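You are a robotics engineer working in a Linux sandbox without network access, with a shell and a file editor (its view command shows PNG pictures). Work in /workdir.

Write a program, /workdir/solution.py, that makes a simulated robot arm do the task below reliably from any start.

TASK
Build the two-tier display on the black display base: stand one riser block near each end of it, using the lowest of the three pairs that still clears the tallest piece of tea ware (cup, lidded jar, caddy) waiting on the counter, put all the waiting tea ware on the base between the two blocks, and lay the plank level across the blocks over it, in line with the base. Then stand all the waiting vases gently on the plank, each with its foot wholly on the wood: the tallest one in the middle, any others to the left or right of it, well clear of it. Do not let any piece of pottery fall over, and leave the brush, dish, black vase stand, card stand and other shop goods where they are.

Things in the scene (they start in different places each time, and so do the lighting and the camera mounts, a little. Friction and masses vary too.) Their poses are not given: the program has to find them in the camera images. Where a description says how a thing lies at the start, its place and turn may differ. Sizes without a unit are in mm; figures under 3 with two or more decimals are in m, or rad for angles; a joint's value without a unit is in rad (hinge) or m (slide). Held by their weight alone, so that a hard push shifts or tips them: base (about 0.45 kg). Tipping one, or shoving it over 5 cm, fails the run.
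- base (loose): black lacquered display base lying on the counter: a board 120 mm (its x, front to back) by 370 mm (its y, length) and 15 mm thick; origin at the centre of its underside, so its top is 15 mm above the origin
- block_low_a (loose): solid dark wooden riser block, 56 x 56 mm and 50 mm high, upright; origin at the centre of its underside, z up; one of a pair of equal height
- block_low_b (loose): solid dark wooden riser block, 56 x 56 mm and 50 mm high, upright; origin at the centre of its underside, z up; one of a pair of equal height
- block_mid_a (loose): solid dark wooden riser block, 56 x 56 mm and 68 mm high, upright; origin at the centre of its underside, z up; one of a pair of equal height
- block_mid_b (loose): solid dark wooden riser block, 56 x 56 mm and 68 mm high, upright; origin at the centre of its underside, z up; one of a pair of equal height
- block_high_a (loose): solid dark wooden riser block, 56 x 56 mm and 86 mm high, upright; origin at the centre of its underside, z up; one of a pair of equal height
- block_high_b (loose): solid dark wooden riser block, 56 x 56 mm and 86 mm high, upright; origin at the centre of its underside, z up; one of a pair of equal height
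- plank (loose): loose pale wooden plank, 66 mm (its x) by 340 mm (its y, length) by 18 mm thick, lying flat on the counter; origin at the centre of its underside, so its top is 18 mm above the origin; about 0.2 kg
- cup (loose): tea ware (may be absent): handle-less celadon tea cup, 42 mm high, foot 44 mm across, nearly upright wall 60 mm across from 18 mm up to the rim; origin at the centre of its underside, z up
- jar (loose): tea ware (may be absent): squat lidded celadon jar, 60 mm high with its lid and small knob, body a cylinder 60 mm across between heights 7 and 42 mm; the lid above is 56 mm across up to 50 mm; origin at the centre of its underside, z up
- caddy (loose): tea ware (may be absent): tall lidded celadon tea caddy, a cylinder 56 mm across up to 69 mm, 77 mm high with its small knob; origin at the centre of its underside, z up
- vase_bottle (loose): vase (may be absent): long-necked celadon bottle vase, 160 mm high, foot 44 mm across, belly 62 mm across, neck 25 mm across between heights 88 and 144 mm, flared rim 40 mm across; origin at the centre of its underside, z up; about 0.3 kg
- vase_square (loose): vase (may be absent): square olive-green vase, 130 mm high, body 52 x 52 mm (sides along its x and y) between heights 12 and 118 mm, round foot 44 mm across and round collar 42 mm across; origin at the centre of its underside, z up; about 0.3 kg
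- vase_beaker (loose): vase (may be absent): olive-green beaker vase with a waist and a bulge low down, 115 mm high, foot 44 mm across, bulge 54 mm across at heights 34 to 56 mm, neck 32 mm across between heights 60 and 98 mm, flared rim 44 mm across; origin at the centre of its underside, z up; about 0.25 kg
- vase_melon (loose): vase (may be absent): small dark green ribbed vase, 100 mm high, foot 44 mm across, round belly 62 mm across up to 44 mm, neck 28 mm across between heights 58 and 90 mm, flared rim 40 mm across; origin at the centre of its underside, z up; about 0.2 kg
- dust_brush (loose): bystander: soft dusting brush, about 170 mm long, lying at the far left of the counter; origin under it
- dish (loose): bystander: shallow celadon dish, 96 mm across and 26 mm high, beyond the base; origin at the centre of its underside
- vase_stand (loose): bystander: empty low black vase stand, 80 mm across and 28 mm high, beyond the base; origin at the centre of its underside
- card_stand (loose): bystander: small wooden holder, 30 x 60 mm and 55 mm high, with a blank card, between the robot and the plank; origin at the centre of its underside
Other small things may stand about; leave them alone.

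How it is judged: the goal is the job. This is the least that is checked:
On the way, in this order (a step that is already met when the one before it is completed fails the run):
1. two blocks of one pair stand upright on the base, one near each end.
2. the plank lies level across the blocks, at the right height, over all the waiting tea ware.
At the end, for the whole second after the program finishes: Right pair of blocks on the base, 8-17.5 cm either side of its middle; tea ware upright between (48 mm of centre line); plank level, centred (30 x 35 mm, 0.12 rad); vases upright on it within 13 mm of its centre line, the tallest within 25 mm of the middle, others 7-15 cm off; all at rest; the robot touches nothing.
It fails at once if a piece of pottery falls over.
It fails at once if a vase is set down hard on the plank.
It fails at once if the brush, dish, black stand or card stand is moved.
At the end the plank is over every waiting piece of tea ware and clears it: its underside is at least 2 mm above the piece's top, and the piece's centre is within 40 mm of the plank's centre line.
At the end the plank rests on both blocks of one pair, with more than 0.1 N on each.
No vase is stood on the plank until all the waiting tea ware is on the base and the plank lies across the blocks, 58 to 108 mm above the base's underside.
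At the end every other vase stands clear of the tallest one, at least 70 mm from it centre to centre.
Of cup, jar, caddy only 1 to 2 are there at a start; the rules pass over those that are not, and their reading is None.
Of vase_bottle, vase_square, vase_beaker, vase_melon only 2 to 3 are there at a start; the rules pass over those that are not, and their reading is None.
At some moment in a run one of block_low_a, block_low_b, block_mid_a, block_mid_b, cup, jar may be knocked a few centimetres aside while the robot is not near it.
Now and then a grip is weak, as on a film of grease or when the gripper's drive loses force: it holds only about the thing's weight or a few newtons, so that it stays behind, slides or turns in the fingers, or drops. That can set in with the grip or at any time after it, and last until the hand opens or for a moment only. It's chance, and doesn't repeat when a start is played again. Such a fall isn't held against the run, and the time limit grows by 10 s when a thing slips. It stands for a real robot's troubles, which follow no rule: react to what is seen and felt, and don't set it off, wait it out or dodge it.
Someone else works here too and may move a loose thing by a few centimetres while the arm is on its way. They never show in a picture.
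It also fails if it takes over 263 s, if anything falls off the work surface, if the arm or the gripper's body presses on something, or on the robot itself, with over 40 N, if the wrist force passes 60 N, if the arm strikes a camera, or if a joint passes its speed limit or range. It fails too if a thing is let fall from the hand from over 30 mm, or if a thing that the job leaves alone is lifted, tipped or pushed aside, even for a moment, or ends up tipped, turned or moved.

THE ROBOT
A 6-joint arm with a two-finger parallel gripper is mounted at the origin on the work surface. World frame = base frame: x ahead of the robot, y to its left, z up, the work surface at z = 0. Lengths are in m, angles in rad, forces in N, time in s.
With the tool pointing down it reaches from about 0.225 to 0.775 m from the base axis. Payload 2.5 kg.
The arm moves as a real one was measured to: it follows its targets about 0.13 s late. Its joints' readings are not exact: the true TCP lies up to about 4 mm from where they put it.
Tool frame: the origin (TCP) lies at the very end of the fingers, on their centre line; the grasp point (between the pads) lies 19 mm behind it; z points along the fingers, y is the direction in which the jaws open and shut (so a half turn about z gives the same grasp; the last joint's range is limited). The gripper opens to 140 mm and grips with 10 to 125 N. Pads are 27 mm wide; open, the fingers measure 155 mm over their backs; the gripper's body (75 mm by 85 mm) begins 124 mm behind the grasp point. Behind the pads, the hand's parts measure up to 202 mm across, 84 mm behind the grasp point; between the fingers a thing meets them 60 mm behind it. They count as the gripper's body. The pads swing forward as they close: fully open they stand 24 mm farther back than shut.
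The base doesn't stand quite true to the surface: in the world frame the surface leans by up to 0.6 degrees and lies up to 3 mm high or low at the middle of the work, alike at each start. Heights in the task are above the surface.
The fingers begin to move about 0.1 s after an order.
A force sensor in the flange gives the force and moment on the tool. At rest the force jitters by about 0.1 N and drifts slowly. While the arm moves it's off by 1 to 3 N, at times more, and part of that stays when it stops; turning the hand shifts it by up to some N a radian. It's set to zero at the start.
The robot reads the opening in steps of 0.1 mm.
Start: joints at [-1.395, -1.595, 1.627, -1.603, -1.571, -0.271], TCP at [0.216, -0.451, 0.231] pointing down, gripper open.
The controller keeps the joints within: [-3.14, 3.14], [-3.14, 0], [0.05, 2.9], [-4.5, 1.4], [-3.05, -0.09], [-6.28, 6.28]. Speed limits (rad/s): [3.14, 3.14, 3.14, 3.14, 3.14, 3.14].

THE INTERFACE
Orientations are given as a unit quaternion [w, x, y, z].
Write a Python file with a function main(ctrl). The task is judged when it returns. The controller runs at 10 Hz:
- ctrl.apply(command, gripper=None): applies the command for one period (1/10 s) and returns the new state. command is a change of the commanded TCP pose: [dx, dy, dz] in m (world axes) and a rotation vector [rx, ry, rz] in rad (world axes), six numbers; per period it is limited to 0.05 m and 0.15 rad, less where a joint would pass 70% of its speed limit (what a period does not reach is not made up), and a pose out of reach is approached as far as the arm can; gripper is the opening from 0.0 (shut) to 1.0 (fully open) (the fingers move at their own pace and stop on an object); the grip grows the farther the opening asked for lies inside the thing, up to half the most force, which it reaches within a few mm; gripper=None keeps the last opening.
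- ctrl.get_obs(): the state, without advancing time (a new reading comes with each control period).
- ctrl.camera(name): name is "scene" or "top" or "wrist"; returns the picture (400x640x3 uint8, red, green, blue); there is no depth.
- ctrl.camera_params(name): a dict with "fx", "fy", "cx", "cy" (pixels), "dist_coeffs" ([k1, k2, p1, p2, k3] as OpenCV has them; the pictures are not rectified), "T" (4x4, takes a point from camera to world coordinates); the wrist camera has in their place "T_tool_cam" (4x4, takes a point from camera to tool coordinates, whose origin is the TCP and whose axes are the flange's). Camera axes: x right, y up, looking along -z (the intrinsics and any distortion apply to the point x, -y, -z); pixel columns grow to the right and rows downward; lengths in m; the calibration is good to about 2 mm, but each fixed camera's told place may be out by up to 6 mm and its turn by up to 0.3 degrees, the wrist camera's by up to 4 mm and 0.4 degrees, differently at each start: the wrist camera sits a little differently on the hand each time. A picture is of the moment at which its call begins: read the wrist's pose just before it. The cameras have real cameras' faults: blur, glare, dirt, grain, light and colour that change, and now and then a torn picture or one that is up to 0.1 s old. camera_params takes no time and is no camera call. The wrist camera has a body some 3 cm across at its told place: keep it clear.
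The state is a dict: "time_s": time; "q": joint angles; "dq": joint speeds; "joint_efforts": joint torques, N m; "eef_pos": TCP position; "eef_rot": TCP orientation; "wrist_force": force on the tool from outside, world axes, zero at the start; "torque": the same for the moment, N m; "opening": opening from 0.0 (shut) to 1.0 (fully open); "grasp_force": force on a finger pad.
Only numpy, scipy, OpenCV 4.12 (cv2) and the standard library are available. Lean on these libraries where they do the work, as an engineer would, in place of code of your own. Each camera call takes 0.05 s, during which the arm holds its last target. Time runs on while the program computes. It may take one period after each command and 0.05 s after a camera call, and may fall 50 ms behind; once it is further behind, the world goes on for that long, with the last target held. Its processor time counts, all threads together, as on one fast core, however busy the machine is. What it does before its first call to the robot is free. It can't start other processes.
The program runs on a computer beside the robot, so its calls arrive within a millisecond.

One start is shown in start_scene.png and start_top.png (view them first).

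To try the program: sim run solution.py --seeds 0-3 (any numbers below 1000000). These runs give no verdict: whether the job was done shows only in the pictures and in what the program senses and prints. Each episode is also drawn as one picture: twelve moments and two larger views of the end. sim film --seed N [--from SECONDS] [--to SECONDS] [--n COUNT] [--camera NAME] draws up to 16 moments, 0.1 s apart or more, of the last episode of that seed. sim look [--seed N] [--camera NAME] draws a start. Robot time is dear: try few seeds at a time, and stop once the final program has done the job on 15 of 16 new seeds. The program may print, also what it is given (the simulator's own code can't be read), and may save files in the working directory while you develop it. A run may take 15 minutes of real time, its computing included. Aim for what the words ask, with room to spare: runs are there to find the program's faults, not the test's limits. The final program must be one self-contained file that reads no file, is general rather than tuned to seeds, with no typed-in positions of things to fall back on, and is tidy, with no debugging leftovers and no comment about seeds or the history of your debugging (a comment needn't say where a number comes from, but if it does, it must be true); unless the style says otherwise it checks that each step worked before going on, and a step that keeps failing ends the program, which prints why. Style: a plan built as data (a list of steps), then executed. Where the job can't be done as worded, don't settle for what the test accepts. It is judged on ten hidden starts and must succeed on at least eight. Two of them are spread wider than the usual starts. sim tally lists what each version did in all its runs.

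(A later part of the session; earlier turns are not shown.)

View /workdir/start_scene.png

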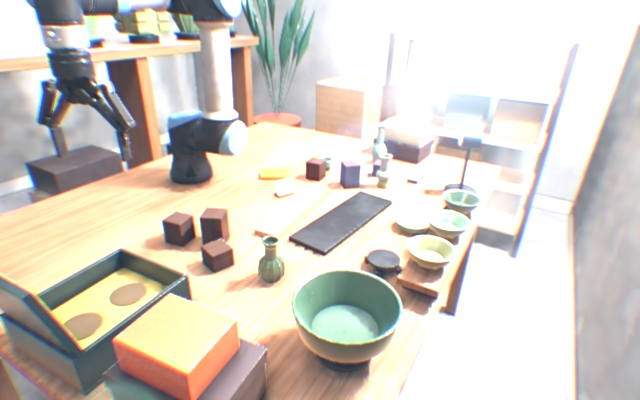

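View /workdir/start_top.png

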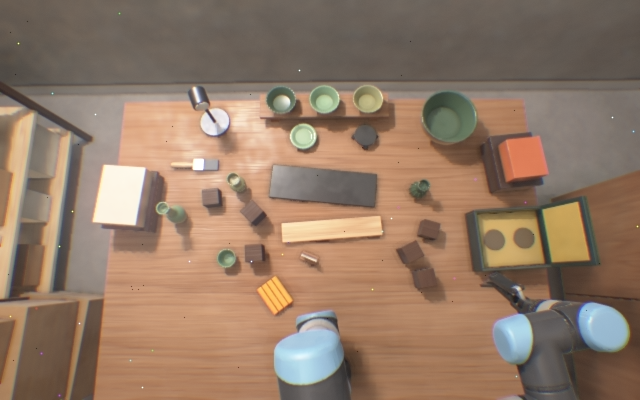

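```bash
cd /workdir && wc -l solution.py && sed -n 1,480p solution.py
```

```bash
cd /workdir && sed -n 480,900p solution.py
```

```bash
cd /workdir && sed -n 900,1300p solution.py
```

```text
1323 solution.py
"""Builds the two-tier display: riser blocks, tea ware, plank, vases.

The wrist camera surveys the counter, and the things' known shapes are fitted to the edges in its
pictures. From what is found a plan is made: a list of steps, each naming a thing and its place.
The executor always works on the first step that is not met, so a disturbed step is done again.
"""
from collections import Counter
from dataclasses import dataclass, replace
from functools import cached_property, lru_cache

import cv2
import numpy as np
from scipy.optimize import least_squares
from scipy.spatial.transform import Rotation

MM = 1e-3
UP = np.array([0.0, 0.0, 1.0])


class Failure(Exception):
    """Something did not work; the message says what."""


def turn(yaw):
    c, s = np.cos(yaw), np.sin(yaw)
    return np.array([[c, -s, 0.0], [s, c, 0.0], [0.0, 0.0, 1.0]])


def turned(xy, yaw):
    return np.asarray(xy) @ turn(yaw)[:2, :2].T


def wrap(angle, period):
    return (angle + period / 2) % period - period / 2


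def bearing(xy):
    return np.arctan2(xy[1], xy[0])


def circle(count, start=0.0):
    angles = start + np.arange(count) * 2 * np.pi / count
    return np.c_[np.cos(angles), np.sin(angles)]


# ---------------------------------------------------------------- the things

class Shape:
    """A solid made of a box and/or a turned profile. Arguments in mm, attributes in m.

    grip: (height of the fingertips, width between the pads) when it is held;
    box: (x size, y size, bottom, top); profile: (height, diameter) pairs;
    face: height of a lid's edge; mouth: inner diameter of an open rim.
    """

    def __init__(self, colour, height, grip, box=None, profile=None, face=None, mouth=0):
        self.colour = colour
        self.height = height * MM
        self.face = (face or height) * MM
        self.mouth_radius = mouth * MM / 2
        self.grip_height, self.grip_width = np.array(grip) * MM
        self.half = self.span = self.rings = None
        if profile:
            z, across = np.array(profile, float).T
            levels = np.union1d(z, np.arange(z[0], z[-1], 8.0))
            self.rings = np.c_[levels, np.interp(levels, z, across) / 2] * MM
        if box:
            self.half, self.span = np.array(box[:2]) * MM / 2, np.array(box[2:]) * MM
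        self.radius = self.half.min() if box else self.rings[:, 1].max()
        self.long = bool(box) and box[1] > 200
        self.symmetry = 0.0 if not box else np.pi / 2 if box[0] == box[1] else np.pi


SHAPES = {
    "base": Shape("black", 15, (0, 120), box=(120, 370, 0, 15)),
    "plank": Shape("pale", 18, (3, 66), box=(66, 340, 0, 18)),
    "block_low": Shape("brown", 50, (23, 56), box=(56, 56, 0, 50)),
    "block_mid": Shape("brown", 68, (32, 56), box=(56, 56, 0, 68)),
    "block_high": Shape("brown", 86, (46, 56), box=(56, 56, 0, 86)),
    "cup": Shape("green", 42, (18, 60), profile=[(0, 44), (18, 57), (42, 60)]),
    "jar": Shape("green", 60, (18, 60), face=48, profile=[(0, 48), (7, 60), (42, 60), (48, 56)]),
    "caddy": Shape("green", 77, (32, 56), face=68, profile=[(0, 54), (4, 56), (68, 56)]),
    "vase_bottle": Shape("green", 160, (116, 40), mouth=31, profile=[
        (0, 44), (15, 53), (38, 61), (58, 56), (76, 38), (88, 25), (144, 25), (160, 40)]),
    "vase_square": Shape("green", 130, (80, 52), mouth=31, box=(52, 52, 12, 118), profile=[
        (118, 42), (130, 42)]),
    "vase_beaker": Shape("green", 115, (72, 44), mouth=34, profile=[
        (0, 44), (24, 36), (34, 50), (45, 54), (56, 46), (60, 32), (98, 32), (115, 44)]),
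    "vase_melon": Shape("green", 100, (67, 40), mouth=30, profile=[
        (0, 42), (14, 53), (28, 58), (44, 52), (58, 28), (90, 28), (100, 40)]),
}
BLOCKS = ("block_low", "block_mid", "block_high")
TEA_WARE = ("cup", "jar", "caddy")
VASES = ("vase_bottle", "vase_square", "vase_beaker", "vase_melon")
POTTERY = TEA_WARE + VASES
SHAPES |= {f"{kind}_lying": Shape("brown", 56, (0, 56), box=(SHAPES[kind].height / MM, 56, 0, 56)) for kind in BLOCKS}


@dataclass(eq=False)
class Thing:
    """Where a thing is believed to be, in the counter's frame."""
    kind: str
    xy: np.ndarray
    yaw: float = 0.0
    level: float = 0.0  # height of its underside above the counter
    score: float = 0.0  # how well its outline last matched the pictures, 0 to 1
    missing: bool = False  # it has to be looked for before this place is trusted

    @property
    def shape(self):
        return SHAPES[self.kind]

    @property
    def top(self):
        return self.level + self.shape.height

    def local(self, xy):
        return turned(xy - self.xy, -self.yaw)

    def world(self, xy):
        return self.xy + turned(xy, self.yaw)

    def placed(self, points):
        return points @ turn(self.yaw).T + [*self.xy, self.level]

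    def ring(self, radius, height):
        return self.placed(np.c_[radius * circle(12), np.full(12, height)])

    def plan_distance(self, xy):
        """Distance from its footprint, negative inside."""
        shape, local = self.shape, self.local(xy)
        if shape.half is None:
            return np.linalg.norm(local, axis=-1) - shape.radius
        out = np.abs(local) - shape.half
        return np.linalg.norm(np.maximum(out, 0), axis=-1) + np.minimum(out.max(axis=-1), 0)

    def overlaps(self, other, slack=8 * MM):
        return self.top > other.level + MM and other.top > self.level + MM and (
            self.plan_distance(other.xy) < other.shape.radius - slack
            or other.plan_distance(self.xy) < self.shape.radius - slack)

    def take_pose(self, other):
        self.yaw += wrap(other.yaw - self.yaw, self.shape.symmetry or 2 * np.pi)
        self.xy, self.level, self.score, self.missing = other.xy, other.level, other.score, False


def box_edges(half, span, eye):
    """Points and directions on the edges of a box that an eye above it sees."""
    corners = np.array([[1, -1], [1, 1], [-1, 1], [-1, -1]]) * half
    facing = [eye[0] > half[0], eye[1] > half[1], eye[0] < -half[0], eye[1] < -half[1]]
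    bottom, top = span
    edges = []
    for i in range(4):
        a, b = corners[i], corners[(i + 1) % 4]
        edges.append(((*a, top), (*b, top)))
        if facing[i]:
            edges.append(((*a, bottom), (*b, bottom)))
        if facing[i] != facing[i - 1] and top - bottom > 0.03:
            edges.append(((*a, bottom), (*a, top)))
    points, tangents = [], []
    for a, b in np.array(edges):
        length = np.linalg.norm(b - a)
        count = 3 if a[2] != b[2] else int(5 + length / 0.03)
        points.append(a + np.outer((np.arange(count) + 1) / (count + 1), b - a))
        tangents.append(np.tile((b - a) / length, (count, 1)))
    return np.vstack(points), np.vstack(tangents)


def turned_edges(rings, eye):
    """Points and directions on the rim and the silhouette of a turned profile."""
    radial = circle(24, bearing(eye))
    # Cast from the eye onto the ground each ring stays a circle; the silhouette bounds their union.
    scale = eye[2] / (eye[2] - rings[:, 0])
    centres, radii = np.outer(1 - scale, eye[:2]), rings[:, 1] * scale
    cast = centres[:, None] + radii[:, None, None] * radial
    outermost = (radii - np.linalg.norm(cast[:, :, None] - centres, axis=-1)).max(axis=-1) < 0.3 * MM
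    ring, at = np.nonzero(outermost[:-1])
    spaced = np.unique(np.round(cast[ring, at] / 0.006) @ [1, 1000], return_index=True)[1]
    ring, at = np.r_[ring[spaced], np.full(24, -1)], np.r_[at[spaced], np.arange(24)]
    points = np.c_[rings[ring, 1, None] * radial[at], rings[ring, 0]]
    return points, np.c_[-radial[at, 1], radial[at, 0], np.zeros(len(at))]


def outline(shape, eye):
    parts = []
    if shape.half is not None:
        parts.append(box_edges(shape.half, shape.span, eye))
    if shape.rings is not None:
        parts.append(turned_edges(shape.rings[-1:] if parts else shape.rings, eye))
    if shape.mouth_radius:
        parts.append(turned_edges(np.array([[shape.height, shape.mouth_radius]]), eye))
    return np.vstack([p for p, _ in parts]), np.vstack([t for _, t in parts])


def hidden(points, eye, others):
    """Which points lie behind one of the other things."""
    result = np.zeros(len(points), bool)
    for other in others:
        shape = other.shape
        if shape.half is None:
            heights, radii = (shape.rings[::-2] + [other.level, 0]).T
        else:
            heights = other.level + np.linspace(shape.height, 0, 2 if shape.long else 6)
        along = (heights[:, None] - points[:, 2]) / (eye[2] - points[:, 2])
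        rays = points[:, :2] + along[..., None] * (eye[:2] - points[:, :2])
        if shape.half is None:
            inside = np.linalg.norm(rays - other.xy, axis=-1) < radii[:, None] + 3 * MM
        else:
            inside = (np.abs(other.local(rays)) < shape.half + 3 * MM).all(axis=-1)
        result |= (inside & (along > 0.005)).any(axis=0)
    return result


# ---------------------------------------------------------------- the hand's shape

FULL_OPENING = 0.140


def setback(opening):
    """How far the fingertips stand behind the TCP, taking the fingers to swing on 100 mm links."""
    return 0.1 * (1 - np.sqrt(1 - (opening / 0.2 - 0.05) ** 2))


def hand_parts(opening):
    """Convex pieces of the hand in the tool frame, each the eight corners of two rectangles."""
    gap, tip = opening / 2 / MM, setback(opening) / MM
    sections = [  # (half depth, inner y, outer y, distance behind the TCP) at either end, in mm
        ((13.5, gap, gap + 8, tip), (13.5, gap, gap + 8, tip + 65)),
        ((14, gap, gap + 10, tip + 42), (22, gap, gap + 31, tip + 66)),
        ((22, gap - 2, gap + 31, tip + 66), (22, gap - 8, gap + 33, tip + 84)),
        ((20, gap - 8, gap + 33, tip + 84), (20, 8, 64, 165)),
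        ((37.5, 0, 42.5, 150), (37.5, 0, 42.5, 190))]
    return MM * np.array([
        [(sign * x, side * y, -z) for x, inner, outer, z in ends for sign in (-1, 1) for y in (inner, outer)]
        for ends in sections for side in (-1, 1)])


def hand_points(opening):
    """Points all over the hand relative to its fingertips, with z up and the jaws along y."""
    parts = hand_parts(opening).reshape(-1, 2, 2, 2, 3)
    for axis, count in ((1, 5), (2, 3), (3, 3)):
        parts = np.linspace(parts.take(0, axis), parts.take(1, axis), count, axis=axis)
    return parts.reshape(-1, 3) * [1, 1, -1] - setback(opening) * UP


def pad_edges():
    """Tool-frame points and directions on the outline of the fully open pads."""
    front, inner, outer, tip = 13.2, 70.0, 77.2, -24.0
    lines = MM * np.array([
        ((-10, inner, tip), (10, inner, tip)), ((front, inner + 2, tip), (front, outer - 2, tip)),
        ((front, outer, tip - 4), (front, outer, tip - 40)), ((-front, inner, tip - 4), (-front, inner, tip - 40))])
    lines = np.vstack([lines, lines * [1, -1, 1]])
    along = lines[:, 1] - lines[:, 0]
    along /= np.linalg.norm(along, axis=1, keepdims=True)
    return np.linspace(lines[:, 0], lines[:, 1], 8).reshape(-1, 3), np.tile(along, (8, 1))


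# ---------------------------------------------------------------- pictures

WIDTH, HEIGHT = 640, 400
GRAIN_TO_EDGE = 4.2  # a clear edge is this many times as steep as a picture's grain
EDGE_CONTRAST = 0.025, 0.044  # but within these bounds, in log colour per pixel
GRAINY = 0.0135  # grain above which frames are averaged
OPPONENT = np.array([[1 / 3, 1 / 3, 1 / 3], [-2, 2, 0], [0, 2, -2]])  # RGB to lightness, greenness, yellowness


class Rig:
    """The wrist camera's model and the counter's plane, both refined from pictures."""

    def __init__(self, params):
        self.K = np.array([[params["fx"], 0, params["cx"]], [0, params["fy"], params["cy"]], [0, 0, 1]])
        self.maps = cv2.initUndistortRectifyMap(
            self.K, np.asarray(params["dist_coeffs"]), None, self.K, (WIDTH, HEIGHT), cv2.CV_32FC1)
        self.told_mount = np.asarray(params["T_tool_cam"]) @ np.diag([1.0, -1.0, -1.0, 1.0])
        self.adjust(np.zeros(9))

    def adjust(self, errors):
        """errors: the mount's shift (3) and turn (3), the counter's height 0.5 m ahead (1) and its slopes (2)."""
        self.errors = errors
        self.mount = self.told_mount.copy()
        self.mount[:3, 3] += errors[:3]
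        self.mount[:3, :3] = Rotation.from_rotvec(errors[3:6]).as_matrix() @ self.mount[:3, :3]
        self.counter = np.eye(4)
        self.counter[:3, :3] = Rotation.from_rotvec([errors[8], -errors[7], 0]).as_matrix()
        self.counter[2, 3] = errors[6] - 0.5 * errors[7]

    def project(self, tool_points):
        h = (tool_points - self.mount[:3, 3]) @ self.mount[:3, :3] @ self.K.T
        return h[:, :2] / h[:, 2:]


class View:
    """One wrist picture, rectified. Points given to it are in the counter's frame."""

    def __init__(self, rig, picture, tool, opening):
        self.rig, self.tool = rig, tool
        self.aim()
        mask = np.pad(np.ones((HEIGHT - 2, WIDTH - 2), np.uint8), 1)
        for part in hand_parts(opening):
            cv2.fillConvexPoly(mask, cv2.convexHull(rig.project(part).astype(np.int32)), 0)
        self.clear = cv2.erode(mask, np.ones((11, 11), np.uint8)).astype(np.float32)
        flat = cv2.remap(cv2.medianBlur(picture, 3), *rig.maps, cv2.INTER_LINEAR, borderMode=cv2.BORDER_REPLICATE)
        smooth = cv2.GaussianBlur(flat.astype(np.float32), (0, 0), 1.0)
        self.colour = cv2.transform(cv2.log(smooth + 1 + 0.2 * float(np.median(smooth[:240:4, ::4]))), OPPONENT)
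        self.washed_out = smooth[..., 0] > 248
        # Edges are measured against the picture's own grain, so that haze and blur do not hide them.
        field = edge_field(self.colour, 1.0)
        self.grain = np.sqrt(np.median(np.linalg.norm(field[:240:3, ::3], axis=-1)))
        self.contrast = float(np.clip(GRAIN_TO_EDGE * self.grain, *EDGE_CONTRAST))
        self.edges = field / self.contrast ** 2

    def aim(self):
        pose = np.linalg.inv(self.rig.counter) @ self.tool @ self.rig.mount
        self.eye = pose[:3, 3]
        self.P = self.rig.K @ np.linalg.inv(pose)[:3]

    @cached_property
    def tint(self):
        """The colours less the counter's, which fills most of any picture.

        Overexposure bleaches colours: that is made up for, and washed-out pixels get the counter's hue.
        """
        colours, clear = self.colour[::4, ::4], self.clear[::4, ::4] > 0
        sound = clear & ~self.washed_out[::4, ::4]
        bleached = 1 - sound.sum() / clear.sum()
        wood = np.median(colours[clear], axis=0)
        if bleached < 0.55:
            wood[1:] = np.median(colours[sound], axis=0)[1:]
        tint = (self.colour - wood) * np.float32([1, 1 + 0.7 * bleached, 1])
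        tint[self.washed_out, 1:] = 0
        return tint

    @cached_property
    def glaze(self):
        """From 1 where the picture is as green as pottery to -0.3 where it is not."""
        return np.clip(greenness(self.tint) / 0.1, -0.3, 1) * self.clear

    def project(self, points):
        h = points @ self.P[:, :3].T + self.P[:, 3]
        return h[..., :2] / np.maximum(h[..., 2:], MM)

    def shows(self, points, others=()):
        shown = sample(self.clear, self.project(points)[None])[0] > 0.99
        return shown & ~hidden(points, self.eye, others) if shown.any() else shown

    def plan(self, image, corner, size, cell, height):
        """The image as a map of the level plane at this height."""
        to_counter = np.array([[cell, 0, corner[0]], [0, cell, corner[1]], [0, 0, height], [0, 0, 1]])
        return cv2.warpPerspective(image, self.P @ to_counter, size, flags=cv2.INTER_LINEAR | cv2.WARP_INVERSE_MAP,
                                   borderMode=cv2.BORDER_REPLICATE)

    def cover(self, things):
        """A mask of the things' silhouettes."""
        mask = np.zeros((HEIGHT, WIDTH), np.uint8)
        for thing in things:
            shape, pieces = thing.shape, []
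            if shape.half is not None:
                pieces.append(thing.placed(np.array(
                    [(*(shape.half * (x, y)), z) for x in (-1, 1) for y in (-1, 1) for z in shape.span])))
            if shape.rings is not None:
                rings = np.array([thing.ring(radius, z) for z, radius in shape.rings])
                pieces += list(np.concatenate([rings[:-1], rings[1:]], axis=1))
            for piece in pieces:
                corners = np.round(self.project(piece).clip(-3000, 3000)).astype(np.int32)
                cv2.fillConvexPoly(mask, cv2.convexHull(corners), 1)
        return mask


def greenness(tint):
    """Positive for the tints of celadon and olive glaze, also when overexposed."""
    light, green, yellow = np.moveaxis(tint, -1, 0)
    return np.minimum(np.minimum(green - 0.18, green - yellow), yellow + 0.75 * green + np.maximum(light, 0))


def sample(image, pixels):
    return cv2.remap(image, np.ascontiguousarray(pixels, np.float32), None, cv2.INTER_LINEAR)


def edge_field(colour, unit):
    """Per pixel, the square of the colour slope in this unit, as a vector at twice the angle of the edge's normal."""
    scale, total = 1 / (8 * unit), np.ones((1, 3))
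    gx, gy = cv2.Sobel(colour, cv2.CV_32F, 1, 0, scale=scale), cv2.Sobel(colour, cv2.CV_32F, 0, 1, scale=scale)
    return cv2.merge([cv2.transform(gx * gx - gy * gy, total), cv2.transform(2 * gx * gy, total)])


def doubled(normals):
    x, y = normals[..., 0], normals[..., 1]
    return np.stack([x * x - y * y, 2 * x * y], axis=-1)


def slope_across(field, pixels, normals):
    return np.sqrt(np.maximum((sample(field, pixels) * doubled(normals)).sum(axis=-1), 0))


def find_edges(field, pixels, normals, reach):
    """Looks along each normal for the nearest strong edge: (its place, its strength, how well it fits)."""
    steps = np.arange(-reach - 1, reach + 2.0)
    slope = slope_across(field, pixels[:, None] + steps[:, None] * normals[:, None], normals[:, None])
    before, here, after = slope[:, :-2], slope[:, 1:-1], slope[:, 2:]
    offset = steps[1:-1] + np.clip((after - before) / np.maximum(2 * (2 * here - before - after), 1e-6), -1, 1)
    strength = np.where((here >= before) & (here > after), here ** 2 / (here ** 2 + 0.5), 0)
    pick = np.arange(len(pixels)), np.argmax(strength * np.exp(-0.5 * (offset / (0.6 * reach)) ** 2), axis=1)
    offset, strength = offset[pick], strength[pick]
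    return pixels + offset[:, None] * normals, strength, strength * np.exp(-0.5 * (offset / 1.6) ** 2)


# ---------------------------------------------------------------- fitting shapes to pictures

@dataclass
class Match:
    """The visible outline points of one thing in one view, and the picture edges found for them."""
    view: View
    share: float
    local: np.ndarray
    normal: np.ndarray
    found: np.ndarray
    weight: np.ndarray
    fit: np.ndarray

    def residual(self, points):
        return ((self.view.project(points) - self.found) * self.normal).sum(axis=1)


def match(thing, view, others, reach):
    half_frame = np.array([WIDTH, HEIGHT]) / 2
    off_centre = np.abs(view.project(np.array([*thing.xy, thing.top])) - half_frame)
    if np.any(off_centre > half_frame + (170 if thing.shape.long else 20)):
        return None
    local, tangents = outline(thing.shape, (view.eye - [*thing.xy, thing.level]) @ turn(thing.yaw))
    points = thing.placed(local)
    pixels = view.project(points)
    along = view.project(thing.placed(local + MM * tangents)) - pixels
    length = np.linalg.norm(along, axis=1)
    keep = view.shows(points, others) & (length > 0.1)
    if keep.sum() < 8:
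        return None
    normals = along[keep, ::-1] * [1, -1] / length[keep, None]
    return Match(view, keep.mean(), local[keep], normals, *find_edges(view.edges, pixels[keep], normals, reach))


def matches(thing, views, others, reach):
    near = [o for o in others if o is not thing and o.top > thing.level + MM
            and (thing.shape.long or o.plan_distance(thing.xy) < 0.13)]
    return [m for m in (match(thing, view, near, reach) for view in views) if m]


def visible_share(thing, view, others):
    return sum(m.share for m in matches(thing, [view], others, 3))


def refine(thing, views, others):
    """Slides and turns the thing until its outline lies on the pictures' edges, and scores it."""
    lever = 0.05
    for reach in (6, 4, 3):
        found = matches(thing, views, others, reach)
        if not found:
            thing.score = 0.0
            return thing
        errors, slopes = [], []
        for m in found:
            points = thing.placed(m.local)
            swing = np.cross(UP, points - [*thing.xy, 0]) / lever * bool(thing.shape.symmetry)
            errors.append(m.residual(points))
            slopes.append([m.residual(points + MM * d) - errors[-1] for d in (*np.eye(3)[:2], swing)])
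        r, J, step = np.concatenate(errors), np.hstack(slopes).T, np.zeros(3)
        weight = np.concatenate([m.weight for m in found])
        for spread in (reach, reach / 2, 1.5):
            w = weight / (1 + ((r + J @ step) / spread) ** 2) ** 2
            step = -np.linalg.solve(J.T @ (w[:, None] * J) + 0.1 * np.eye(3), J.T @ (w * r))
        thing.xy, thing.yaw = thing.xy + MM * step[:2], thing.yaw + MM * step[2] / lever
    fit = np.concatenate([m.fit for m in found])
    thing.score = fit.sum() / (len(fit) + 6)
    return thing


@lru_cache(maxsize=None)
def template(kind, yaw, cell):
    """The two planes of the edge field that a thing's top face leaves in a map at its height."""
    shape = SHAPES[kind]
    if shape.half is None:
```

```text
    if shape.half is None:
        radii = [r for r in (shape.rings[-1, 1], shape.mouth_radius) if r]
        points, normals = np.vstack([circle(64) * r for r in radii]), np.tile(circle(64), (len(radii), 1))
    else:
        normals = np.repeat(circle(4), 60, axis=0)
        points = (normals + normals[:, ::-1] * np.tile(np.linspace(-0.9, 0.9, 60), 4)[:, None]) * shape.half
        points, normals = turned(points, yaw), turned(normals, yaw)
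    cells = np.round(points / cell).astype(int)
    pad = np.abs(cells).max(axis=0)
    kernel = np.zeros((2 * pad[1] + 1, 2 * pad[0] + 1, 2), np.float32)
    np.add.at(kernel, tuple((cells + pad).T[::-1]), doubled(normals) / len(points))
    return cv2.split(kernel)


def candidates(kind, level, views, low, high, count):
    """The likeliest poses for a thing of this kind with its centre between two corners."""
    shape = SHAPES[kind]
    cell, margin = (4 * MM, 0.19) if shape.long else (2.5 * MM, 0.045)
    corner = np.asarray(low) - margin
    size = tuple(int(n) for n in (np.asarray(high) + margin - corner) / cell)
    height = level + (shape.face if shape.half is None else shape.span[1])
    total, seen = np.zeros((*size[::-1], 2), np.float32), np.full(size[::-1], 0.5, np.float32)
    for view in views:
        shown = view.plan(view.clear, corner, size, cell, height)
        field = edge_field(view.plan(view.colour, corner, size, cell, height), 0.6 * cell / MM * view.contrast)
        total += field * (shown / (1 + cv2.magnitude(*cv2.split(field))))[..., None]
        seen += shown
    planes = cv2.split(total / seen[..., None])
    yaws = np.arange(0, shape.symmetry, np.pi / (90 if shape.long else 20)) if shape.symmetry else [0.0]
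    pad = int(margin / cell)
    scores = np.array([sum(cv2.filter2D(plane, -1, kernel, borderType=cv2.BORDER_CONSTANT)
                           for plane, kernel in zip(planes, template(kind, yaw, cell)))[pad:-pad, pad:-pad]
                       for yaw in yaws])
    best = scores.max(axis=0)
    rows, cols = np.nonzero((best >= cv2.dilate(best, np.ones((9, 9)))) & (best > 0.05))
    order = np.argsort(-best[rows, cols])[:count]
    return [Thing(kind, corner + (np.array([c, r]) + pad) * cell, yaws[scores[:, r, c].argmax()], level)
            for r, c in zip(rows[order], cols[order])]


def calibrate(rig, views, things):
    """Bundle adjustment of the camera's mount, the counter's plane and the things' poses.

    The open pads, which show in every view, tie the camera to the hand.
    """
    pads, along = pad_edges()
    pixels = rig.project(pads)
    normals = (rig.project(pads + MM * along) - pixels)[:, ::-1] * [1, -1]
    normals /= np.linalg.norm(normals, axis=1, keepdims=True)
    field = np.mean([view.edges for view in views], axis=0)
    shifts = np.mgrid[-14:15, -14:15].reshape(2, -1).T
    shift = shifts[slope_across(field, pixels + shifts[:, None], normals).sum(axis=1).argmax()]
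    pads_found, pads_weight, _ = find_edges(field, pixels + shift, normals, 4)
    found = [matches(thing, views, things, 4) for thing in things]
    spread, yaw_unit = np.array([2.5 * MM] * 3 + [0.004] * 3 + [3 * MM, 0.007, 0.007]), 0.02

    def adopt(x):
        rig.adjust(x[:9] * spread)
        for view in views:
            view.aim()
        for thing, pose in zip(things, x[9:].reshape(-1, 3)):
            thing.xy, thing.yaw = pose[:2] * MM, pose[2] * yaw_unit * bool(thing.shape.symmetry)

    def residuals(x):
        adopt(x)
        return np.concatenate(
            [0.7 * x[:9], pads_weight * ((rig.project(pads) - pads_found) * normals).sum(axis=1)]
            + [m.weight * m.residual(thing.placed(m.local)) for thing, its in zip(things, found) for m in its])

    start = np.concatenate([rig.errors / spread] + [[*t.xy / MM, t.yaw / yaw_unit] for t in things])
    owner = np.repeat(np.arange(-1, len(things)), [9 + len(pads)] + [sum(len(m.local) for m in its) for its in found])
    pattern = np.c_[np.ones((len(owner), 9)), owner[:, None] == np.repeat(np.arange(len(things)), 3)]
    adopt(least_squares(residuals, start, loss="soft_l1", f_scale=0.7, jac_sparsity=pattern, max_nfev=8).x)


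# ---------------------------------------------------------------- recognising things

WORK_AREA = (0.1, -0.68), (0.78, 0.68)
FAINT, SEEN, LIKELY, SURE = 0.24, 0.30, 0.38, 0.46  # outline scores


def tints_at(points, views, others=()):
    """For each view that shows some of the points, their tints."""
    found = [sample(view.tint, view.project(points)[None])[0][view.shows(points, others)] for view in views]
    return [tints for tints in found if len(tints)]


def has_its_colour(thing, views, others):
    shape = thing.shape
    if shape.colour == "green":
        rim = shape.rings[-1, 1]
        points = np.vstack([thing.ring(0.87 * rim, shape.face), thing.ring(0.6 * rim, 0.5 * shape.face)])
    else:
        points = thing.placed(np.c_[0.7 * shape.half * circle(12), np.full(12, shape.face)])
    tints = tints_at(points, views, [o for o in others if o.top > thing.top and o.plan_distance(thing.xy) < 0.2])
    if not tints:
        return False
    if shape.colour == "green":
        return np.mean(greenness(np.vstack(tints)) > 0) > 0.25
    light, green, yellow = np.median(np.vstack(tints), axis=0)
    return {"brown": green < 0.36 and yellow < -0.04 and light + green < 0.42,
            "black": green > 0.1 and yellow < -0.15,
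            "pale": light > 0 and green < 0.35}[shape.colour]


def stands_free(thing, views, others):
    """False for a middling fit with little bare counter around it, such as a patch of a bowl or a box."""
    ground = np.vstack([thing.ring(thing.shape.radius + gap, 0.0) for gap in (0.014, 0.026)])
    tints = tints_at(ground, views, [thing, *others])
    hazy_wood = np.array([0.07, -0.09])
    bare = [np.linalg.norm(t[:, 1:] - hazy_wood, axis=1) < 0.28 for t in tints]
    return thing.score > SURE or bool(bare) and np.concatenate(bare).mean() > 0.5


def inner_shade(thing, views):
    """How dark it is within the top edge: a cup's inside is partly in shade, a lid is not."""
    shades = []
    for view in views:
        inside, rim = (tints_at(thing.ring(radius, 0.046), [view]) for radius in (0.018, 0.026))
        if inside and rim and len(inside[0]) >= 10:
            shades.append(np.median(rim[0][:, 0]) - 1.5 * np.percentile(inside[0][:, 0], 15))
    return np.median(shades) if shades else 0.0


def fits(kind, level, views, others, low, high, count):
    """Refined candidates that have the right colour and collide with no other thing, best first."""
    found = [refine(c, views, others) for c in candidates(kind, level, views, low, high, count)
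             if not any(c.overlaps(o) for o in others) and has_its_colour(c, views, others)]
    return sorted((t for t in found if not any(t.overlaps(o) for o in others)), key=lambda t: -t.score)


def identify(site, views, others, reach):
    """Tries each kind of the site's family near it. Returns the best, or None, and its lead over the next."""
    views = [view for view in views if match(site, view, (), 3)]
    trials = [t for kind in (BLOCKS if site.kind in BLOCKS else POTTERY)
              for t in fits(kind, 0.0, views, others, site.xy - reach, site.xy + reach, 3)[:1]]
    if not trials:
        return None, 0.0
    merit = np.array([t.score for t in trials])
    if site.kind in POTTERY:
        green = np.array([sum(view.glaze[view.cover([t]) > 0].sum() for view in views) for t in trials])
        merit += 0.3 * green / max(green.max(), 1.0)
    best = trials[merit.argmax()]
    if best.kind in ("cup", "jar"):  # their outlines are too alike to tell them apart
        shade = inner_shade(best, views) - 0.25
        piece = refine(replace(best, kind="cup" if shade > 0 else "jar"), views, others)
        rivals = [m for t, m in zip(trials, merit) if t.kind not in ("cup", "jar")]
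        return replace(piece, score=best.score), min(abs(shade) / 3, merit.max() - max(rivals, default=0.0))
    return best, merit.max() - np.sort(np.r_[0.0, merit])[-2]


def read_scene(rig, views):
    """The things on the counter, base and plank first, and those of them that need a closer look."""
    things, doubtful = [], []
    for kind in ("base", "plank"):
        found = fits(kind, 0.0, views, things, *WORK_AREA, 4)
        if not found or found[0].score < SEEN:
            raise Failure(f"the {kind} is not to be seen")
        things.append(replace(found[0], yaw=wrap(found[0].yaw, np.pi)))
    calibrate(rig, views, things)
    sites = [site for kind in BLOCKS + POTTERY
             for site in fits(kind, 0.0, views, things, *WORK_AREA, 14 if kind in BLOCKS else 7)]
    for site in sorted(sites, key=lambda t: -t.score):
        ahead, aside = things[0].local(site.xy)
        among_goods = ahead > 0.06 and abs(aside) < 0.22
        surplus = site.kind in BLOCKS and sum(t.kind in BLOCKS for t in things) >= 6 and site.score < LIKELY
        if (site.score < FAINT or among_goods or surplus or not 0.2 < np.linalg.norm(site.xy) < 0.78
                or any(map(site.overlaps, things))):
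            continue
        thing, lead = identify(site, views, things, 0.03)
        if thing and thing.score > FAINT and stands_free(thing, views, things):
            things.append(thing)
            if thing.score < LIKELY or lead < 0.06:
                doubtful.append(thing)
    calibrate(rig, views, [t for t in things if t.score > LIKELY or t.shape.long])
    return things, doubtful


def pair_for(things):
    """The lowest kind of block that clears the tallest tea ware among the things."""
    tallest = max(t.shape.height for t in things if t.kind in TEA_WARE)
    return next(kind for kind in BLOCKS if SHAPES[kind].height >= tallest + 2 * MM)


def check_stock(things, every_pair):
    count = Counter(t.kind for t in things)
    if not (1 <= sum(count[kind] for kind in TEA_WARE) <= 2 and 2 <= sum(count[kind] for kind in VASES) <= 3
            and all(count[kind] <= 1 for kind in POTTERY)
            and all(count[kind] == 2 for kind in (BLOCKS if every_pair else [pair_for(things)]))):
        raise Failure(f"the things seen do not add up: {dict(count)}")


def can_rest(thing, others):
    """Whether the counter or a board lies under it at its level, or for a plank a block."""
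    return thing.level < MM or any(
        abs(o.top - thing.level) < MM and (thing.plan_distance(o.xy) < 0.02 if o.kind in BLOCKS
                                           else o.plan_distance(thing.xy) < 0.01) for o in others)


def shows_an_end(board, views, others):
    """Without an end in sight a board's place along its length cannot be told."""
    ends = np.mgrid[-0.8:0.8:5j, -1:1:2j].reshape(2, -1).T * board.shape.half
    points = board.placed(np.c_[ends, np.full(len(ends), board.shape.height)])
    return sum(view.shows(points, others).sum() for view in views) >= 3


def sighting(thing, views, others, reach=0.09, levels=None):
    """The thing as the views show it, or None.

    Without levels to search it is expected where it was, and a faint fit at just that place will do.
    """
    stay, bar = None, SEEN
    if levels is None:
        levels = {thing.level, 0.0} if thing.level < 0.02 else {thing.level}
        stay = refine(replace(thing), views, others)
        if stay.score > SURE + 0.05 and not thing.shape.long:
            return stay
        if stay.score > (FAINT if np.linalg.norm(stay.xy - thing.xy) < 4 * MM else LIKELY):
            bar = max(SEEN, stay.score + 0.06)
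        else:
            stay = None
    found = [t for level in levels for t in fits(thing.kind, level, views, others, thing.xy - reach, thing.xy + reach, 5)
             if t.score > bar and can_rest(t, others)]
    best = max(found, key=lambda t: t.score, default=stay)
    if best and best.shape.long and not shows_an_end(best, views, others):
        best.xy = best.world([0, best.local(thing.xy)[1]])
    return best


def displaced(thing, view, others):
    """The thing where the view shows it, if that is clearly not where it was, or else None."""
    stay, found = refine(replace(thing), [view], others), sighting(thing, [view], others)
    if (found and np.linalg.norm(found.xy - thing.xy) > 0.012 and found.score > np.clip(stay.score + 0.1, LIKELY, SURE)
            and (thing.shape.long or visible_share(found, view, others) > 0.5)):
        return found
    return None


# ---------------------------------------------------------------- keeping clear

class Clutter:
    """Where the survey saw something that is neither bare counter nor a known thing."""

    def __init__(self, views, things):
        self.maps = []
        for view in views:
            _, green, yellow = cv2.split(view.tint)
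            judged = view.clear * (1 - cv2.dilate(view.cover(things), np.ones((7, 7), np.uint8))) * ~view.washed_out
            self.maps.append((view, cv2.merge([(np.hypot(green, yellow) > 0.2) * judged, judged])))

    def share(self, points):
        """The share of the points that most views see against such a thing."""
        odd, judged = sum(sample(image, view.project(points)[None])[0] for view, image in self.maps).T
        return np.mean(np.clip(2.5 * odd / (judged + 0.2) - 1.2, 0, 1))


def clearance(points, others):
    """The least room that points coming straight down from above keep from the other things."""
    room = 1.0
    for other in others:
        gap = other.plan_distance(points[:, :2])
        if other.shape.half is None:
            z, radius = other.shape.rings.T
            widest_above = np.maximum.accumulate(radius[::-1])[::-1]
            gap += other.shape.radius - np.interp(points[:, 2] - other.level - 5 * MM, z, widest_above)
        room = min(room, np.maximum(gap, points[:, 2] - other.top).min())
    return room


def heading_near(yaw, xy, current):
    """Of the two hand headings that give this grasp, the nearer one that keeps the camera away from the arm."""
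    options = bearing(xy) + wrap(yaw - bearing(xy), np.pi) + np.array([-np.pi, 0, np.pi])
    return min((y for y in options if abs(y - bearing(xy)) < 2.15), key=lambda y: abs(y - current))


def choose_grasp(thing, others, clutter, current):
    """The hand heading and the opening that leave the most room around the fingers."""
    shape = thing.shape
    turns = [np.pi / 2] if shape.long else np.arange(0, np.pi - 0.01, shape.symmetry or np.pi / 12)
    others = [o for o in others if o.plan_distance(thing.xy) < 0.13 and o.top > thing.level + MM]
    tips = [*thing.xy, thing.level + shape.grip_height - 4 * MM]
    options = []
    for margin in (0.012, 0.009, 0.006):
        opening = shape.grip_width + 2 * margin
        hand = hand_points(opening)
        for yaw in (heading_near(thing.yaw + t, thing.xy, current) for t in turns):
            points = hand @ turn(yaw).T + tips
            room = clearance(points, others)
            merit = (min(room, margin) + 0.2 * min(room, 0.02) - 0.001 * abs(yaw - current)
                     - 0.03 * clutter.share(points[hand[:, 2] < 0.07]))
            options.append((merit, yaw, opening))
    return max(options)[1:]


def tallest_under(others, path, yaws, footprint, margin):
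    """The top of the tallest thing near a footprint that is carried, turning, along a path."""
    spots = np.vstack([np.linspace(a, b, 25) for a, b in zip(path, path[1:])])
    swept = np.vstack([spot + turned(footprint, yaw) for spot, yaw in zip(spots, np.linspace(*yaws, len(spots)))])
    return max((o.top for o in others if o.plan_distance(swept).min() < margin), default=0.0)


# ---------------------------------------------------------------- the arm

PERIOD = 0.1
FAST, CARRY, FEEL, TOUCH = 0.45, 0.28, 0.025, 0.007  # speeds, m/s


class Arm:
    """Moves the downward-pointing hand. Positions are the TCP's, in the counter's frame."""

    def __init__(self, ctrl, rig):
        self.ctrl, self.rig = ctrl, rig
        self.state = ctrl.get_obs()
        self.target = self.tool
        self.yaw = bearing(self.target[:, 0])
        self.jaws = FULL_OPENING
        self.grainy = False

    @property
    def tool(self):
        pose = np.eye(4)
        pose[:3, :3] = Rotation.from_quat(self.state["eef_rot"], scalar_first=True).as_matrix()
        pose[:3, 3] = self.state["eef_pos"]
        return pose

    @property
    def position(self):
        return np.linalg.solve(self.rig.counter, self.target[:, 3])[:3]

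    @property
    def reached(self):
        return np.linalg.solve(self.rig.counter, self.tool[:, 3])[:3]

    @property
    def opening(self):
        return self.state["opening"] * FULL_OPENING

    @property
    def force(self):
        return np.asarray(self.state["wrist_force"])

    def tick(self, position=None):
        target = self.target.copy()
        if position is not None:
            target[:3, :3] = turn(self.yaw) @ np.diag([1.0, -1.0, -1.0])
            target[:, 3] = self.rig.counter @ [*position, 1]
        spin = Rotation.from_matrix(target[:3, :3] @ self.target[:3, :3].T).as_rotvec()
        self.state = self.ctrl.apply(np.r_[(target - self.target)[:3, 3], spin], gripper=self.jaws / FULL_OPENING)
        self.target = target

    def move(self, goal, yaw=None, speed=FAST, watch=lambda: None):
        """A smooth straight move; watch is called after each period."""
        start, first, last = self.position, self.yaw, self.yaw if yaw is None else yaw
        distance = np.linalg.norm(goal - start)
        speed = min(speed, 1.5 * np.linalg.norm(start[:2] + goal[:2]) / 2)
        wrist_turn = last - first - wrap(bearing(goal) - bearing(start), 2 * np.pi)
        seconds = max(np.pi / 2 * distance / speed, np.sqrt(1.5 * distance / speed),
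                      1.2 * abs(last - first), 0.85 * abs(wrist_turn))
        for phase in np.linspace(0, np.pi, int(np.ceil(seconds / PERIOD)) + 1)[1:]:
            done = (1 - np.cos(phase)) / 2
            self.yaw = first + done * (last - first)
            self.tick(start + done * (goal - start))
            watch()

    def move_z(self, height, speed=FAST):
        self.move([*self.position[:2], height], speed=speed)

    def settle(self):
        for _ in range(15):
            tool, opening = self.tool, self.opening
            self.tick()
            if np.abs(self.tool - tool).max() < 0.6 * MM and abs(self.opening - opening) < 0.5 * MM:
                return

    def arrive(self):
        """Settles in free air, and makes up for motion that the controller has cut short."""
        self.settle()
        if np.abs(self.target - self.tool).max() > 3 * MM:
            goal, yaw = self.position, self.yaw
            self.target = self.tool
            self.yaw += wrap(bearing(self.target[:, 0]) - yaw, 2 * np.pi)
            self.move(goal, yaw, 0.1)
            self.settle()
            self.target = self.tool

    def lower(self, height, speed, limit):
        """Goes straight down to a height. Stops and returns True if the upward force grows by the limit."""
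        here, pushes = self.position, [self.force[2]]
        heights = np.arange(here[2], height, -speed * PERIOD)[1:]
        for z in (*heights, *[min(height, here[2])] * 3):
            self.tick([*here[:2], z])
            if self.force[2] - np.median(pushes[-12:]) > limit:
                self.tick([*here[:2], self.reached[2] + 0.2 * MM])
                self.settle()
                return True
            pushes.append(self.force[2])
        return False

    def set_jaws(self, opening, speed):
        steps = int(abs(opening - self.opening) / (speed * PERIOD)) + 1
        for self.jaws in np.linspace(self.opening, opening, steps + 1)[1:]:
            self.tick()
        self.settle()

    def picture(self):
        """A view from the arm at rest. Once the pictures have proved grainy, each is the mean of three."""
        self.state = self.ctrl.get_obs()
        frames = [self.ctrl.camera("wrist") for _ in range(3 if self.grainy else 1)]
        view = View(self.rig, np.mean(frames, axis=0).round().astype(np.uint8), self.tool, self.opening)
        self.grainy |= view.grain > GRAINY
        return view

    def look(self):
        self.settle()
        return self.picture()


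@dataclass
class Hold:
    """A thing in the hand."""
    thing: Thing
```

```text
    thing: Thing
    origin: Thing  # where it was taken from
    offset: np.ndarray  # its centre in the hand's frame
    twist: float  # its turn relative to the hand
    hang: float  # how far below the TCP its underside was when it was gripped
    marks: Match | None = None  # its edges in the picture taken then
    slide: float = 0.0  # how far it has slid down since

    def follow(self, arm):
        thing = self.thing
        thing.xy, thing.yaw = arm.reached[:2] + turned(self.offset, arm.yaw), arm.yaw + self.twist
        thing.level = arm.reached[2] - self.hang - self.slide

    def measure_slide(self, view):
        """Finds the drop that best explains where the marked edges show now."""
        marks = self.marks
        if marks is None:
            return
        drops = np.arange(0, 0.05, 2 * MM)
        pixels = marks.view.project(self.origin.placed(marks.local) - drops[:, None, None] * UP)
        slope = slope_across(view.edges, marks.found + pixels - pixels[0], marks.normal)
        agreement = (slope ** 2 / (slope ** 2 + 0.5)) @ marks.weight
        self.slide = drops[agreement.argmax()] if agreement.max() > 1.4 * agreement[:2].max() else 0.0


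# ---------------------------------------------------------------- the plan

BLOCK_SPOT, TEA_SPOT, VASE_SPOT = 0.124, 0.042, 0.108  # distances from the display's middle


@dataclass(eq=False)
class Step:
    """Put a thing on the centre line of a guide, this far along it, with its underside at this level."""
    thing: Thing
    guide: Thing
    along: float
    level: float

    def __str__(self):
        return f"{self.thing.kind} to {self.along / MM:+.0f} mm along the {self.guide.kind}"

    @property
    def goal(self):
        return Thing(self.thing.kind, self.guide.world([0, self.along]), self.guide.yaw, self.level)

    @property
    def met(self):
        thing = self.thing
        leeway = (0.008 if thing.kind in VASES else 0.012), 0.016
        in_place = np.all(np.abs(self.guide.local(thing.xy) - [0, self.along]) < leeway)
        in_line = not thing.shape.long or abs(wrap(thing.yaw - self.guide.yaw, np.pi)) < 0.05
        return not thing.missing and abs(thing.level - self.level) < MM and in_place and in_line


def make_plan(base, plank, things):
    def right_to_left(kinds):
        return sorted((t for t in things if t.kind in kinds), key=lambda t: base.local(t.xy)[1])

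    tea, vases = right_to_left(TEA_WARE), right_to_left(VASES)
    pair = pair_for(tea)
    tallest = max(vases, key=lambda t: t.shape.height)
    vases.remove(tallest)
    tea_sides = (-1, 1) if len(tea) == 2 else (0,)
    vase_sides = (-1, 1) if len(vases) == 2 else (np.sign(base.local(vases[0].xy)[1]),)
    bridge = base.top + SHAPES[pair].height
    shelf = bridge + plank.shape.height
    return [
        *(Step(block, base, side * BLOCK_SPOT, base.top) for block, side in zip(right_to_left([pair]), (-1, 1))),
        *(Step(piece, base, side * TEA_SPOT, base.top) for piece, side in zip(tea, tea_sides)),
        Step(plank, base, 0.0, bridge),
        Step(tallest, plank, 0.0, shelf),
        *(Step(vase, plank, side * VASE_SPOT, shelf) for vase, side in zip(vases, vase_sides))]


# ---------------------------------------------------------------- carrying it out

SURVEY = [  # the hand's bearing (degrees), its distance from the robot's axis, its turn from that bearing (degrees)
    (-54, 0.55, 0), (-43, 0.42, 0), (-40, 0.63, 0), (-22, 0.40, 0), (-23, 0.63, 0), (0, 0.56, 0), (20, 0.62, 0),
    (35, 0.65, 0), (49, 0.66, 0), (56, 0.52, 0), (42, 0.40, 0), (32, 0.50, 20), (18, 0.38, 40), (0, 0.54, 90)]
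SURVEY_HEIGHT = 0.25
BYSTANDER_HEIGHT = 0.06  # loads always pass above this
HEADROOM = 0.02  # between a load and what it passes over
FIRM_GRIP = 35.0  # N
TRIES = 5


class Builder:
    """Surveys the counter, moves things, and keeps track of where they are."""

    def __init__(self, ctrl):
        self.rig = Rig(ctrl.camera_params("wrist"))
        self.arm = Arm(ctrl, self.rig)
        self.things = []
        self.homes = {}  # where each thing last stood on the counter
        self.regripped = set()  # things put back once for sliding in the fingers
        self.base = self.plank = self.clutter = self.hold = None

    def others(self, thing):
        return [o for o in self.things if o is not thing]

    # -- moving about

    def travel(self, xy, yaw, height):
        """Takes the empty hand, opening it, over everything in its way to a place above xy."""
        arm = self.arm
        over = max(tallest_under(self.things, [arm.position[:2], xy], (0, 0), [(0, 0)], 0.115) + HEADROOM, 0.13)
        if arm.position[2] < over - MM:
            arm.move_z(over)
        arm.jaws = FULL_OPENING
        arm.move([*xy, max(over, height)], yaw)
        arm.arrive()

    def look_from(self, xy, yaw, height):
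        self.travel(xy, yaw, height)
        return self.arm.picture()

    def stereo(self, xy, height):
        """Two views of a place, from either side of it."""
        yaw = bearing(xy)
        distance = np.clip(np.linalg.norm(xy) - 0.02, 0.28, 0.62)
        spots = sorted((turned([distance, side], yaw) for side in (-0.08, 0.08)),
                       key=lambda spot: np.linalg.norm(spot - self.arm.position[:2]))
        return [self.look_from(spot, yaw, height) for spot in spots]

    def sweep(self, order=1):
        return [self.look_from(turned([distance, 0], np.radians(angle)), np.radians(angle + twist), SURVEY_HEIGHT)
                for angle, distance, twist in SURVEY[::order]]

    # -- finding things

    def survey(self, order):
        self.things = []
        views = self.sweep(order)
        self.things, doubtful = read_scene(self.rig, views)
        self.base, self.plank = self.things[:2]
        surveyed = list(self.things)
        while doubtful:
            site = min(doubtful, key=lambda t: np.linalg.norm(t.xy - self.arm.position[:2]))
            doubtful.remove(site)
            close = self.stereo(site.xy, 0.19)
            self.things.remove(site)
            settled = [t for t in self.things if t not in doubtful]
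            thing, _ = identify(site, close, settled, 0.08)
            if thing and thing.score > (SEEN if thing.kind in BLOCKS else (SEEN + LIKELY) / 2) and stands_free(thing, close, self.things):
                self.things.append(thing)
        self.clutter = Clutter(views, surveyed)

    def update(self, thing, found):
        """Takes over a new pose; what stands on a board goes along with it. Returns the distance moved."""
        before = replace(thing)
        thing.take_pose(found)
        for rider in self.others(thing):
            held = self.hold is not None and rider is self.hold.thing
            if thing.shape.long and not held and rider.level > before.top - MM and before.plan_distance(rider.xy) < 0:
                rider.xy, rider.yaw = thing.world(before.local(rider.xy)), rider.yaw + thing.yaw - before.yaw
        return np.linalg.norm(thing.xy - before.xy)

    def see(self, thing, views):
        """Updates a thing from the views. Returns how far it has moved, or None if they do not show it."""
        found = sighting(thing, views, self.others(thing))
        return self.update(thing, found) if found else None

    def notice(self, view, busy, guide=None):
        """Updates the small things in plain view, and the guide, if the view shows them displaced."""
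        moved = False
        for thing in self.others(busy):
            if thing is guide or not thing.shape.long and visible_share(thing, view, self.things) > 0.75:
                if found := displaced(thing, view, self.others(thing)):
                    self.update(thing, found)
                    moved = True
        return moved

    def search(self, thing):
        """Looks for a missing thing on every surface it can have come to rest on, first nearby, then everywhere."""
        supports = [o for o in self.others(thing) if o.shape.long or thing.shape.long and o.level > MM]
        levels = {0.0} | {o.top for o in supports if o.kind not in POTTERY and o.top < thing.level + 0.01}
        for reach, look in ((0.14, lambda: self.stereo(thing.xy, max(levels) + 0.22)), (0.4, self.sweep)):
            views = look()
            found = sighting(thing, views, self.others(thing), reach, levels)
            if thing.kind in BLOCKS:
                lying = sighting(replace(thing, kind=f"{thing.kind}_lying"), views, self.others(thing), reach, levels)
                if lying and lying.score > max(LIKELY, found.score + 0.08 if found else 0):
                    raise Failure(f"{thing.kind} lies on its side")
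            if found:
                return self.update(thing, found)
        raise Failure(f"{thing.kind} is not to be found standing anywhere")

    def review(self, placed):
        """Looks over the display. What should show there and does not is marked missing."""
        base = self.base
        yaw = heading_near(base.yaw + np.pi / 2, base.xy, self.arm.yaw)
        view = self.look_from(base.xy + turned([0.04, 0], yaw), yaw, 0.27)
        self.see(base, [view])
        display = sorted((t for t in self.things if t.level > MM), key=lambda t: t.level)
        covered = [t for t in display if t.level < self.plank.level]
        for thing in display:
            expected = thing is placed or thing is self.plank or thing.kind not in VASES and thing not in covered
            if expected or thing not in covered and visible_share(thing, view, self.things) > 0.75:
                thing.missing = self.see(thing, [view]) is None and expected
        for thing in covered if placed is self.plank else ():
            if found := displaced(thing, view, self.others(thing)):
                views = self.stereo(found.xy, 0.22)
                if refine(found, views, self.others(thing)).score > SURE:
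                    self.update(thing, found)

    # -- handling

    def approach(self, thing):
        """Brings the open fingers to just above the thing, sighting it twice on the way."""
        arm, shape = self.arm, thing.shape
        for _ in range(4):
            yaw, _ = choose_grasp(thing, self.others(thing), self.clutter, arm.yaw)
            view = self.look_from(thing.xy, yaw, 0.24 if shape.long else thing.top + 0.07)
            moved = self.see(thing, [view])
            if moved is None:
                break
            self.notice(view, thing)
            if moved > 0.010:
                continue
            yaw, arm.jaws = choose_grasp(thing, self.others(thing), self.clutter, arm.yaw)
            arm.move([*thing.xy, arm.position[2]], yaw)
            arm.settle()
            arm.move_z(thing.top + (0.05 if shape.long else 0.014), CARRY)
            view = arm.look()
            moved = self.see(thing, [view])
            if moved is not None and moved < 0.006 and not self.notice(view, thing):
                yaw += wrap(thing.yaw - yaw, np.pi / 2) * bool(shape.symmetry)
                arm.move([*thing.xy, thing.top + 0.010], yaw, CARRY)
                arm.settle()
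                return
        thing.missing = True
        raise Failure(f"{thing.kind} is not where it was")

    def descend_around(self, thing):
        """Lowers the open fingers to gripping height. For a plank on the counter that is found by touch."""
        arm, shape = self.arm, thing.shape
        tips = setback(arm.opening)
        height = thing.level + shape.grip_height - setback(shape.grip_width)
        if shape.long and thing.level < MM:
            blocked = arm.lower(0.013 - tips, FEEL, 5.0)
            if not blocked:
                arm.lower(-0.006 - tips, TOUCH, 3.0)
                arm.move_z(height + arm.reached[2] + tips, 0.05)
            elif self.base.plan_distance(thing.xy) < shape.radius + 0.025:
                # A finger stands on the base, too near the plank: it pushes the plank away for the next try.
                away = turned([np.sign(self.base.local(thing.xy)[0]) * 0.04, 0], self.base.yaw)
                arm.move(arm.position + [*away, 0.5 * MM], speed=0.04)
        else:
            blocked = arm.lower(height + 0.005 * shape.long, FEEL, 5.0)
        if blocked:
            arm.move_z(thing.top + 0.03, 0.1)
            raise Failure(f"the fingers met something beside {thing.kind}")

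    def pick(self, thing):
        arm, width = self.arm, thing.shape.grip_width
        self.approach(thing)
        self.descend_around(thing)
        ajar = arm.jaws
        arm.set_jaws(width - 0.02, 0.07)
        if arm.state["grasp_force"] < FIRM_GRIP and arm.opening > width - 0.01:
            arm.set_jaws(ajar, 0.07)
            arm.set_jaws(width - 0.02, 0.07)
        if not width - 0.010 < arm.opening < width + 0.006:
            arm.set_jaws(ajar, 0.07)
            arm.move_z(thing.top + 0.03, 0.1)
            raise Failure(f"the fingers did not close properly on {thing.kind}")
        offset = turned(thing.xy - arm.reached[:2], -arm.yaw) * [1, 0]
        twist = thing.yaw - arm.yaw - wrap(thing.yaw - arm.yaw, np.pi / 2)
        hold = self.hold = Hold(thing, replace(thing), offset, twist, arm.reached[2] - thing.level)
        if thing.level < MM:
            self.homes[thing] = hold.origin
        hold.marks = match(hold.origin, arm.picture(), (), 5)
        arm.move_z(arm.position[2] + 0.014, 0.06)
        self.check_hold(arm.look())
        if hold.slide > 0.005 and thing not in self.regripped:
            self.regripped.add(thing)
            raise Failure(f"{thing.kind} slides in the fingers")

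    def check_hold(self, view=None):
        arm, hold = self.arm, self.hold
        if arm.opening < arm.jaws + 0.003:
            self.hold, hold.thing.missing = None, True
            hold.thing.level = max(hold.thing.level, hold.origin.level)
            raise Failure(f"{hold.thing.kind} slipped out of the hand")
        if view is not None:
            hold.measure_slide(view)
        hold.follow(arm)

    def carry(self, goal, yaw):
        """Takes the held thing, as low as is safe, to hang above its goal. Returns the view from there."""
        arm, hold = self.arm, self.hold
        half = (0.17, 0.045) if hold.thing.shape.long else (0.034, 0.042)
        footprint = np.mgrid[-1:1:11j, -1:1:3j].reshape(2, -1).T * half
        start, end = arm.position[:2], goal.xy - turned(hold.offset, yaw)
        routes = [[start, end], [start, end - turned([0.13, 0], self.base.yaw), end]]
        tops = [tallest_under(self.others(hold.thing), route, (arm.yaw, yaw), footprint, 0.022) for route in routes]
        detour = int(tops[1] < tops[0] - 0.05)
        height = max(tops[detour], goal.level, BYSTANDER_HEIGHT) + HEADROOM + hold.hang
        arm.move([*start, height], speed=CARRY, watch=self.check_hold)
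        self.check_hold(arm.look())
        arm.move([*start, height + hold.slide], speed=CARRY, watch=self.check_hold)
        route, free = routes[detour], arm.force

        def watch():
            self.check_hold()
            if np.linalg.norm(arm.force - free) > 15:
                arm.move(arm.reached + 0.01 * UP, speed=0.1)
                raise Failure(f"{hold.thing.kind} struck something")

        for spot, heading in zip(route[1:], np.linspace(arm.yaw, yaw, len(route))[1:]):
            arm.move([*spot, height + hold.slide], heading, CARRY, watch)
        arm.arrive()
        view = arm.picture()
        self.check_hold(view)
        return view

    def set_down(self, level):
        """Lowers the held thing until it is felt to stand, lets go, and lifts the hand clear."""
        arm, hold = self.arm, self.hold
        thing, contact = hold.thing, level + hold.hang
        arm.settle()
        self.check_hold()
        speed = FEEL / 2 if thing.kind in VASES else FEEL
        landed = (arm.lower(contact + hold.slide + 0.005, speed, 4.0) or arm.lower(contact - 0.005, TOUCH, 2.0)
                  or arm.state["grasp_force"] > FIRM_GRIP and arm.lower(contact - 0.02, TOUCH, 2.0))
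        self.check_hold()
        if not landed:
            print(f"  no contact felt under {thing.kind}")
        self.hold, thing.level = None, level
        arm.set_jaws(thing.shape.grip_width + 0.016, 0.05)
        arm.move_z(thing.top + HEADROOM, 0.15)

    def put(self, goal):
        """Puts the held thing down at a free place."""
        arm, hold = self.arm, self.hold
        if np.linalg.norm(hold.thing.xy - goal.xy) > 0.01:
            yaw = heading_near(goal.yaw - hold.twist, goal.xy, arm.yaw)
            self.carry(goal, yaw)
        self.set_down(goal.level)

    def place(self, step, earlier):
        """Puts the held thing in its place in the display, with the jaws across it and the camera at its outer side."""
        arm, hold = self.arm, self.hold
        yaw = heading_near(step.guide.yaw + np.pi / 2, step.goal.xy, np.sign(step.along) * np.pi / 2 or arm.yaw)
        view = self.carry(step.goal, yaw)
        self.notice(view, step.thing, step.guide)
        goal = step.goal
        if not all(s.met for s in earlier) or any(goal.overlaps(o, -3 * MM) for o in self.others(step.thing)):
            raise Failure("something in the display has moved")
        close_up = refine(replace(step.guide), [view], self.others(step.guide))
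        if close_up.score > SURE:  # seen from this very pose, the guide's centre line is free of the arm's errors
            goal.xy = close_up.world([0, close_up.local(goal.xy)[1]])
        yaw += wrap(goal.yaw + np.pi / 2 - yaw, np.pi)
        spot = goal.xy - turned(hold.offset, yaw)
        arm.move([*spot, arm.position[2]], yaw, 0.1, self.check_hold)
        arm.move([*spot, goal.level + hold.hang + hold.slide + 0.014], yaw, 0.12, self.check_hold)
        self.set_down(goal.level)

    # -- the executor

    def attempt(self, plan, index):
        """One try at a step: finds the thing, takes off what was built above it, moves it, and checks."""
        step = plan[index]
        thing = step.thing
        if thing.missing:
            self.search(thing)
        elif thing.level > MM:
            self.review(thing)
        if step.met:
            return
        for later in reversed(plan[index + 1:]):
            if later.level > step.level and later.thing.level > self.base.top + MM:
                self.pick(later.thing)
                self.put(self.homes[later.thing])
        self.pick(thing)
        self.place(step, plan[:index])
        self.review(thing)

    def execute(self, plan):
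        tries, why = Counter(), {}
        while (index := next((i for i, step in enumerate(plan) if not step.met), None)) is not None:
            step = plan[index]
            if tries[step] == TRIES:
                raise Failure(f"{step} keeps failing: {why.get(step, 'it does not end up in its place')}")
            tries[step] += 1
            print(f"{self.arm.state['time_s']:5.1f} s: {step}")
            try:
                self.attempt(plan, index)
            except Failure as failure:
                why[step] = failure
                print(f"  {failure}")
                self.put_back()

    def put_back(self):
        try:
            if self.hold:
                self.put(self.hold.origin)
        except Failure as failure:
            if self.hold:
                raise
            print(f"  {failure}")
```

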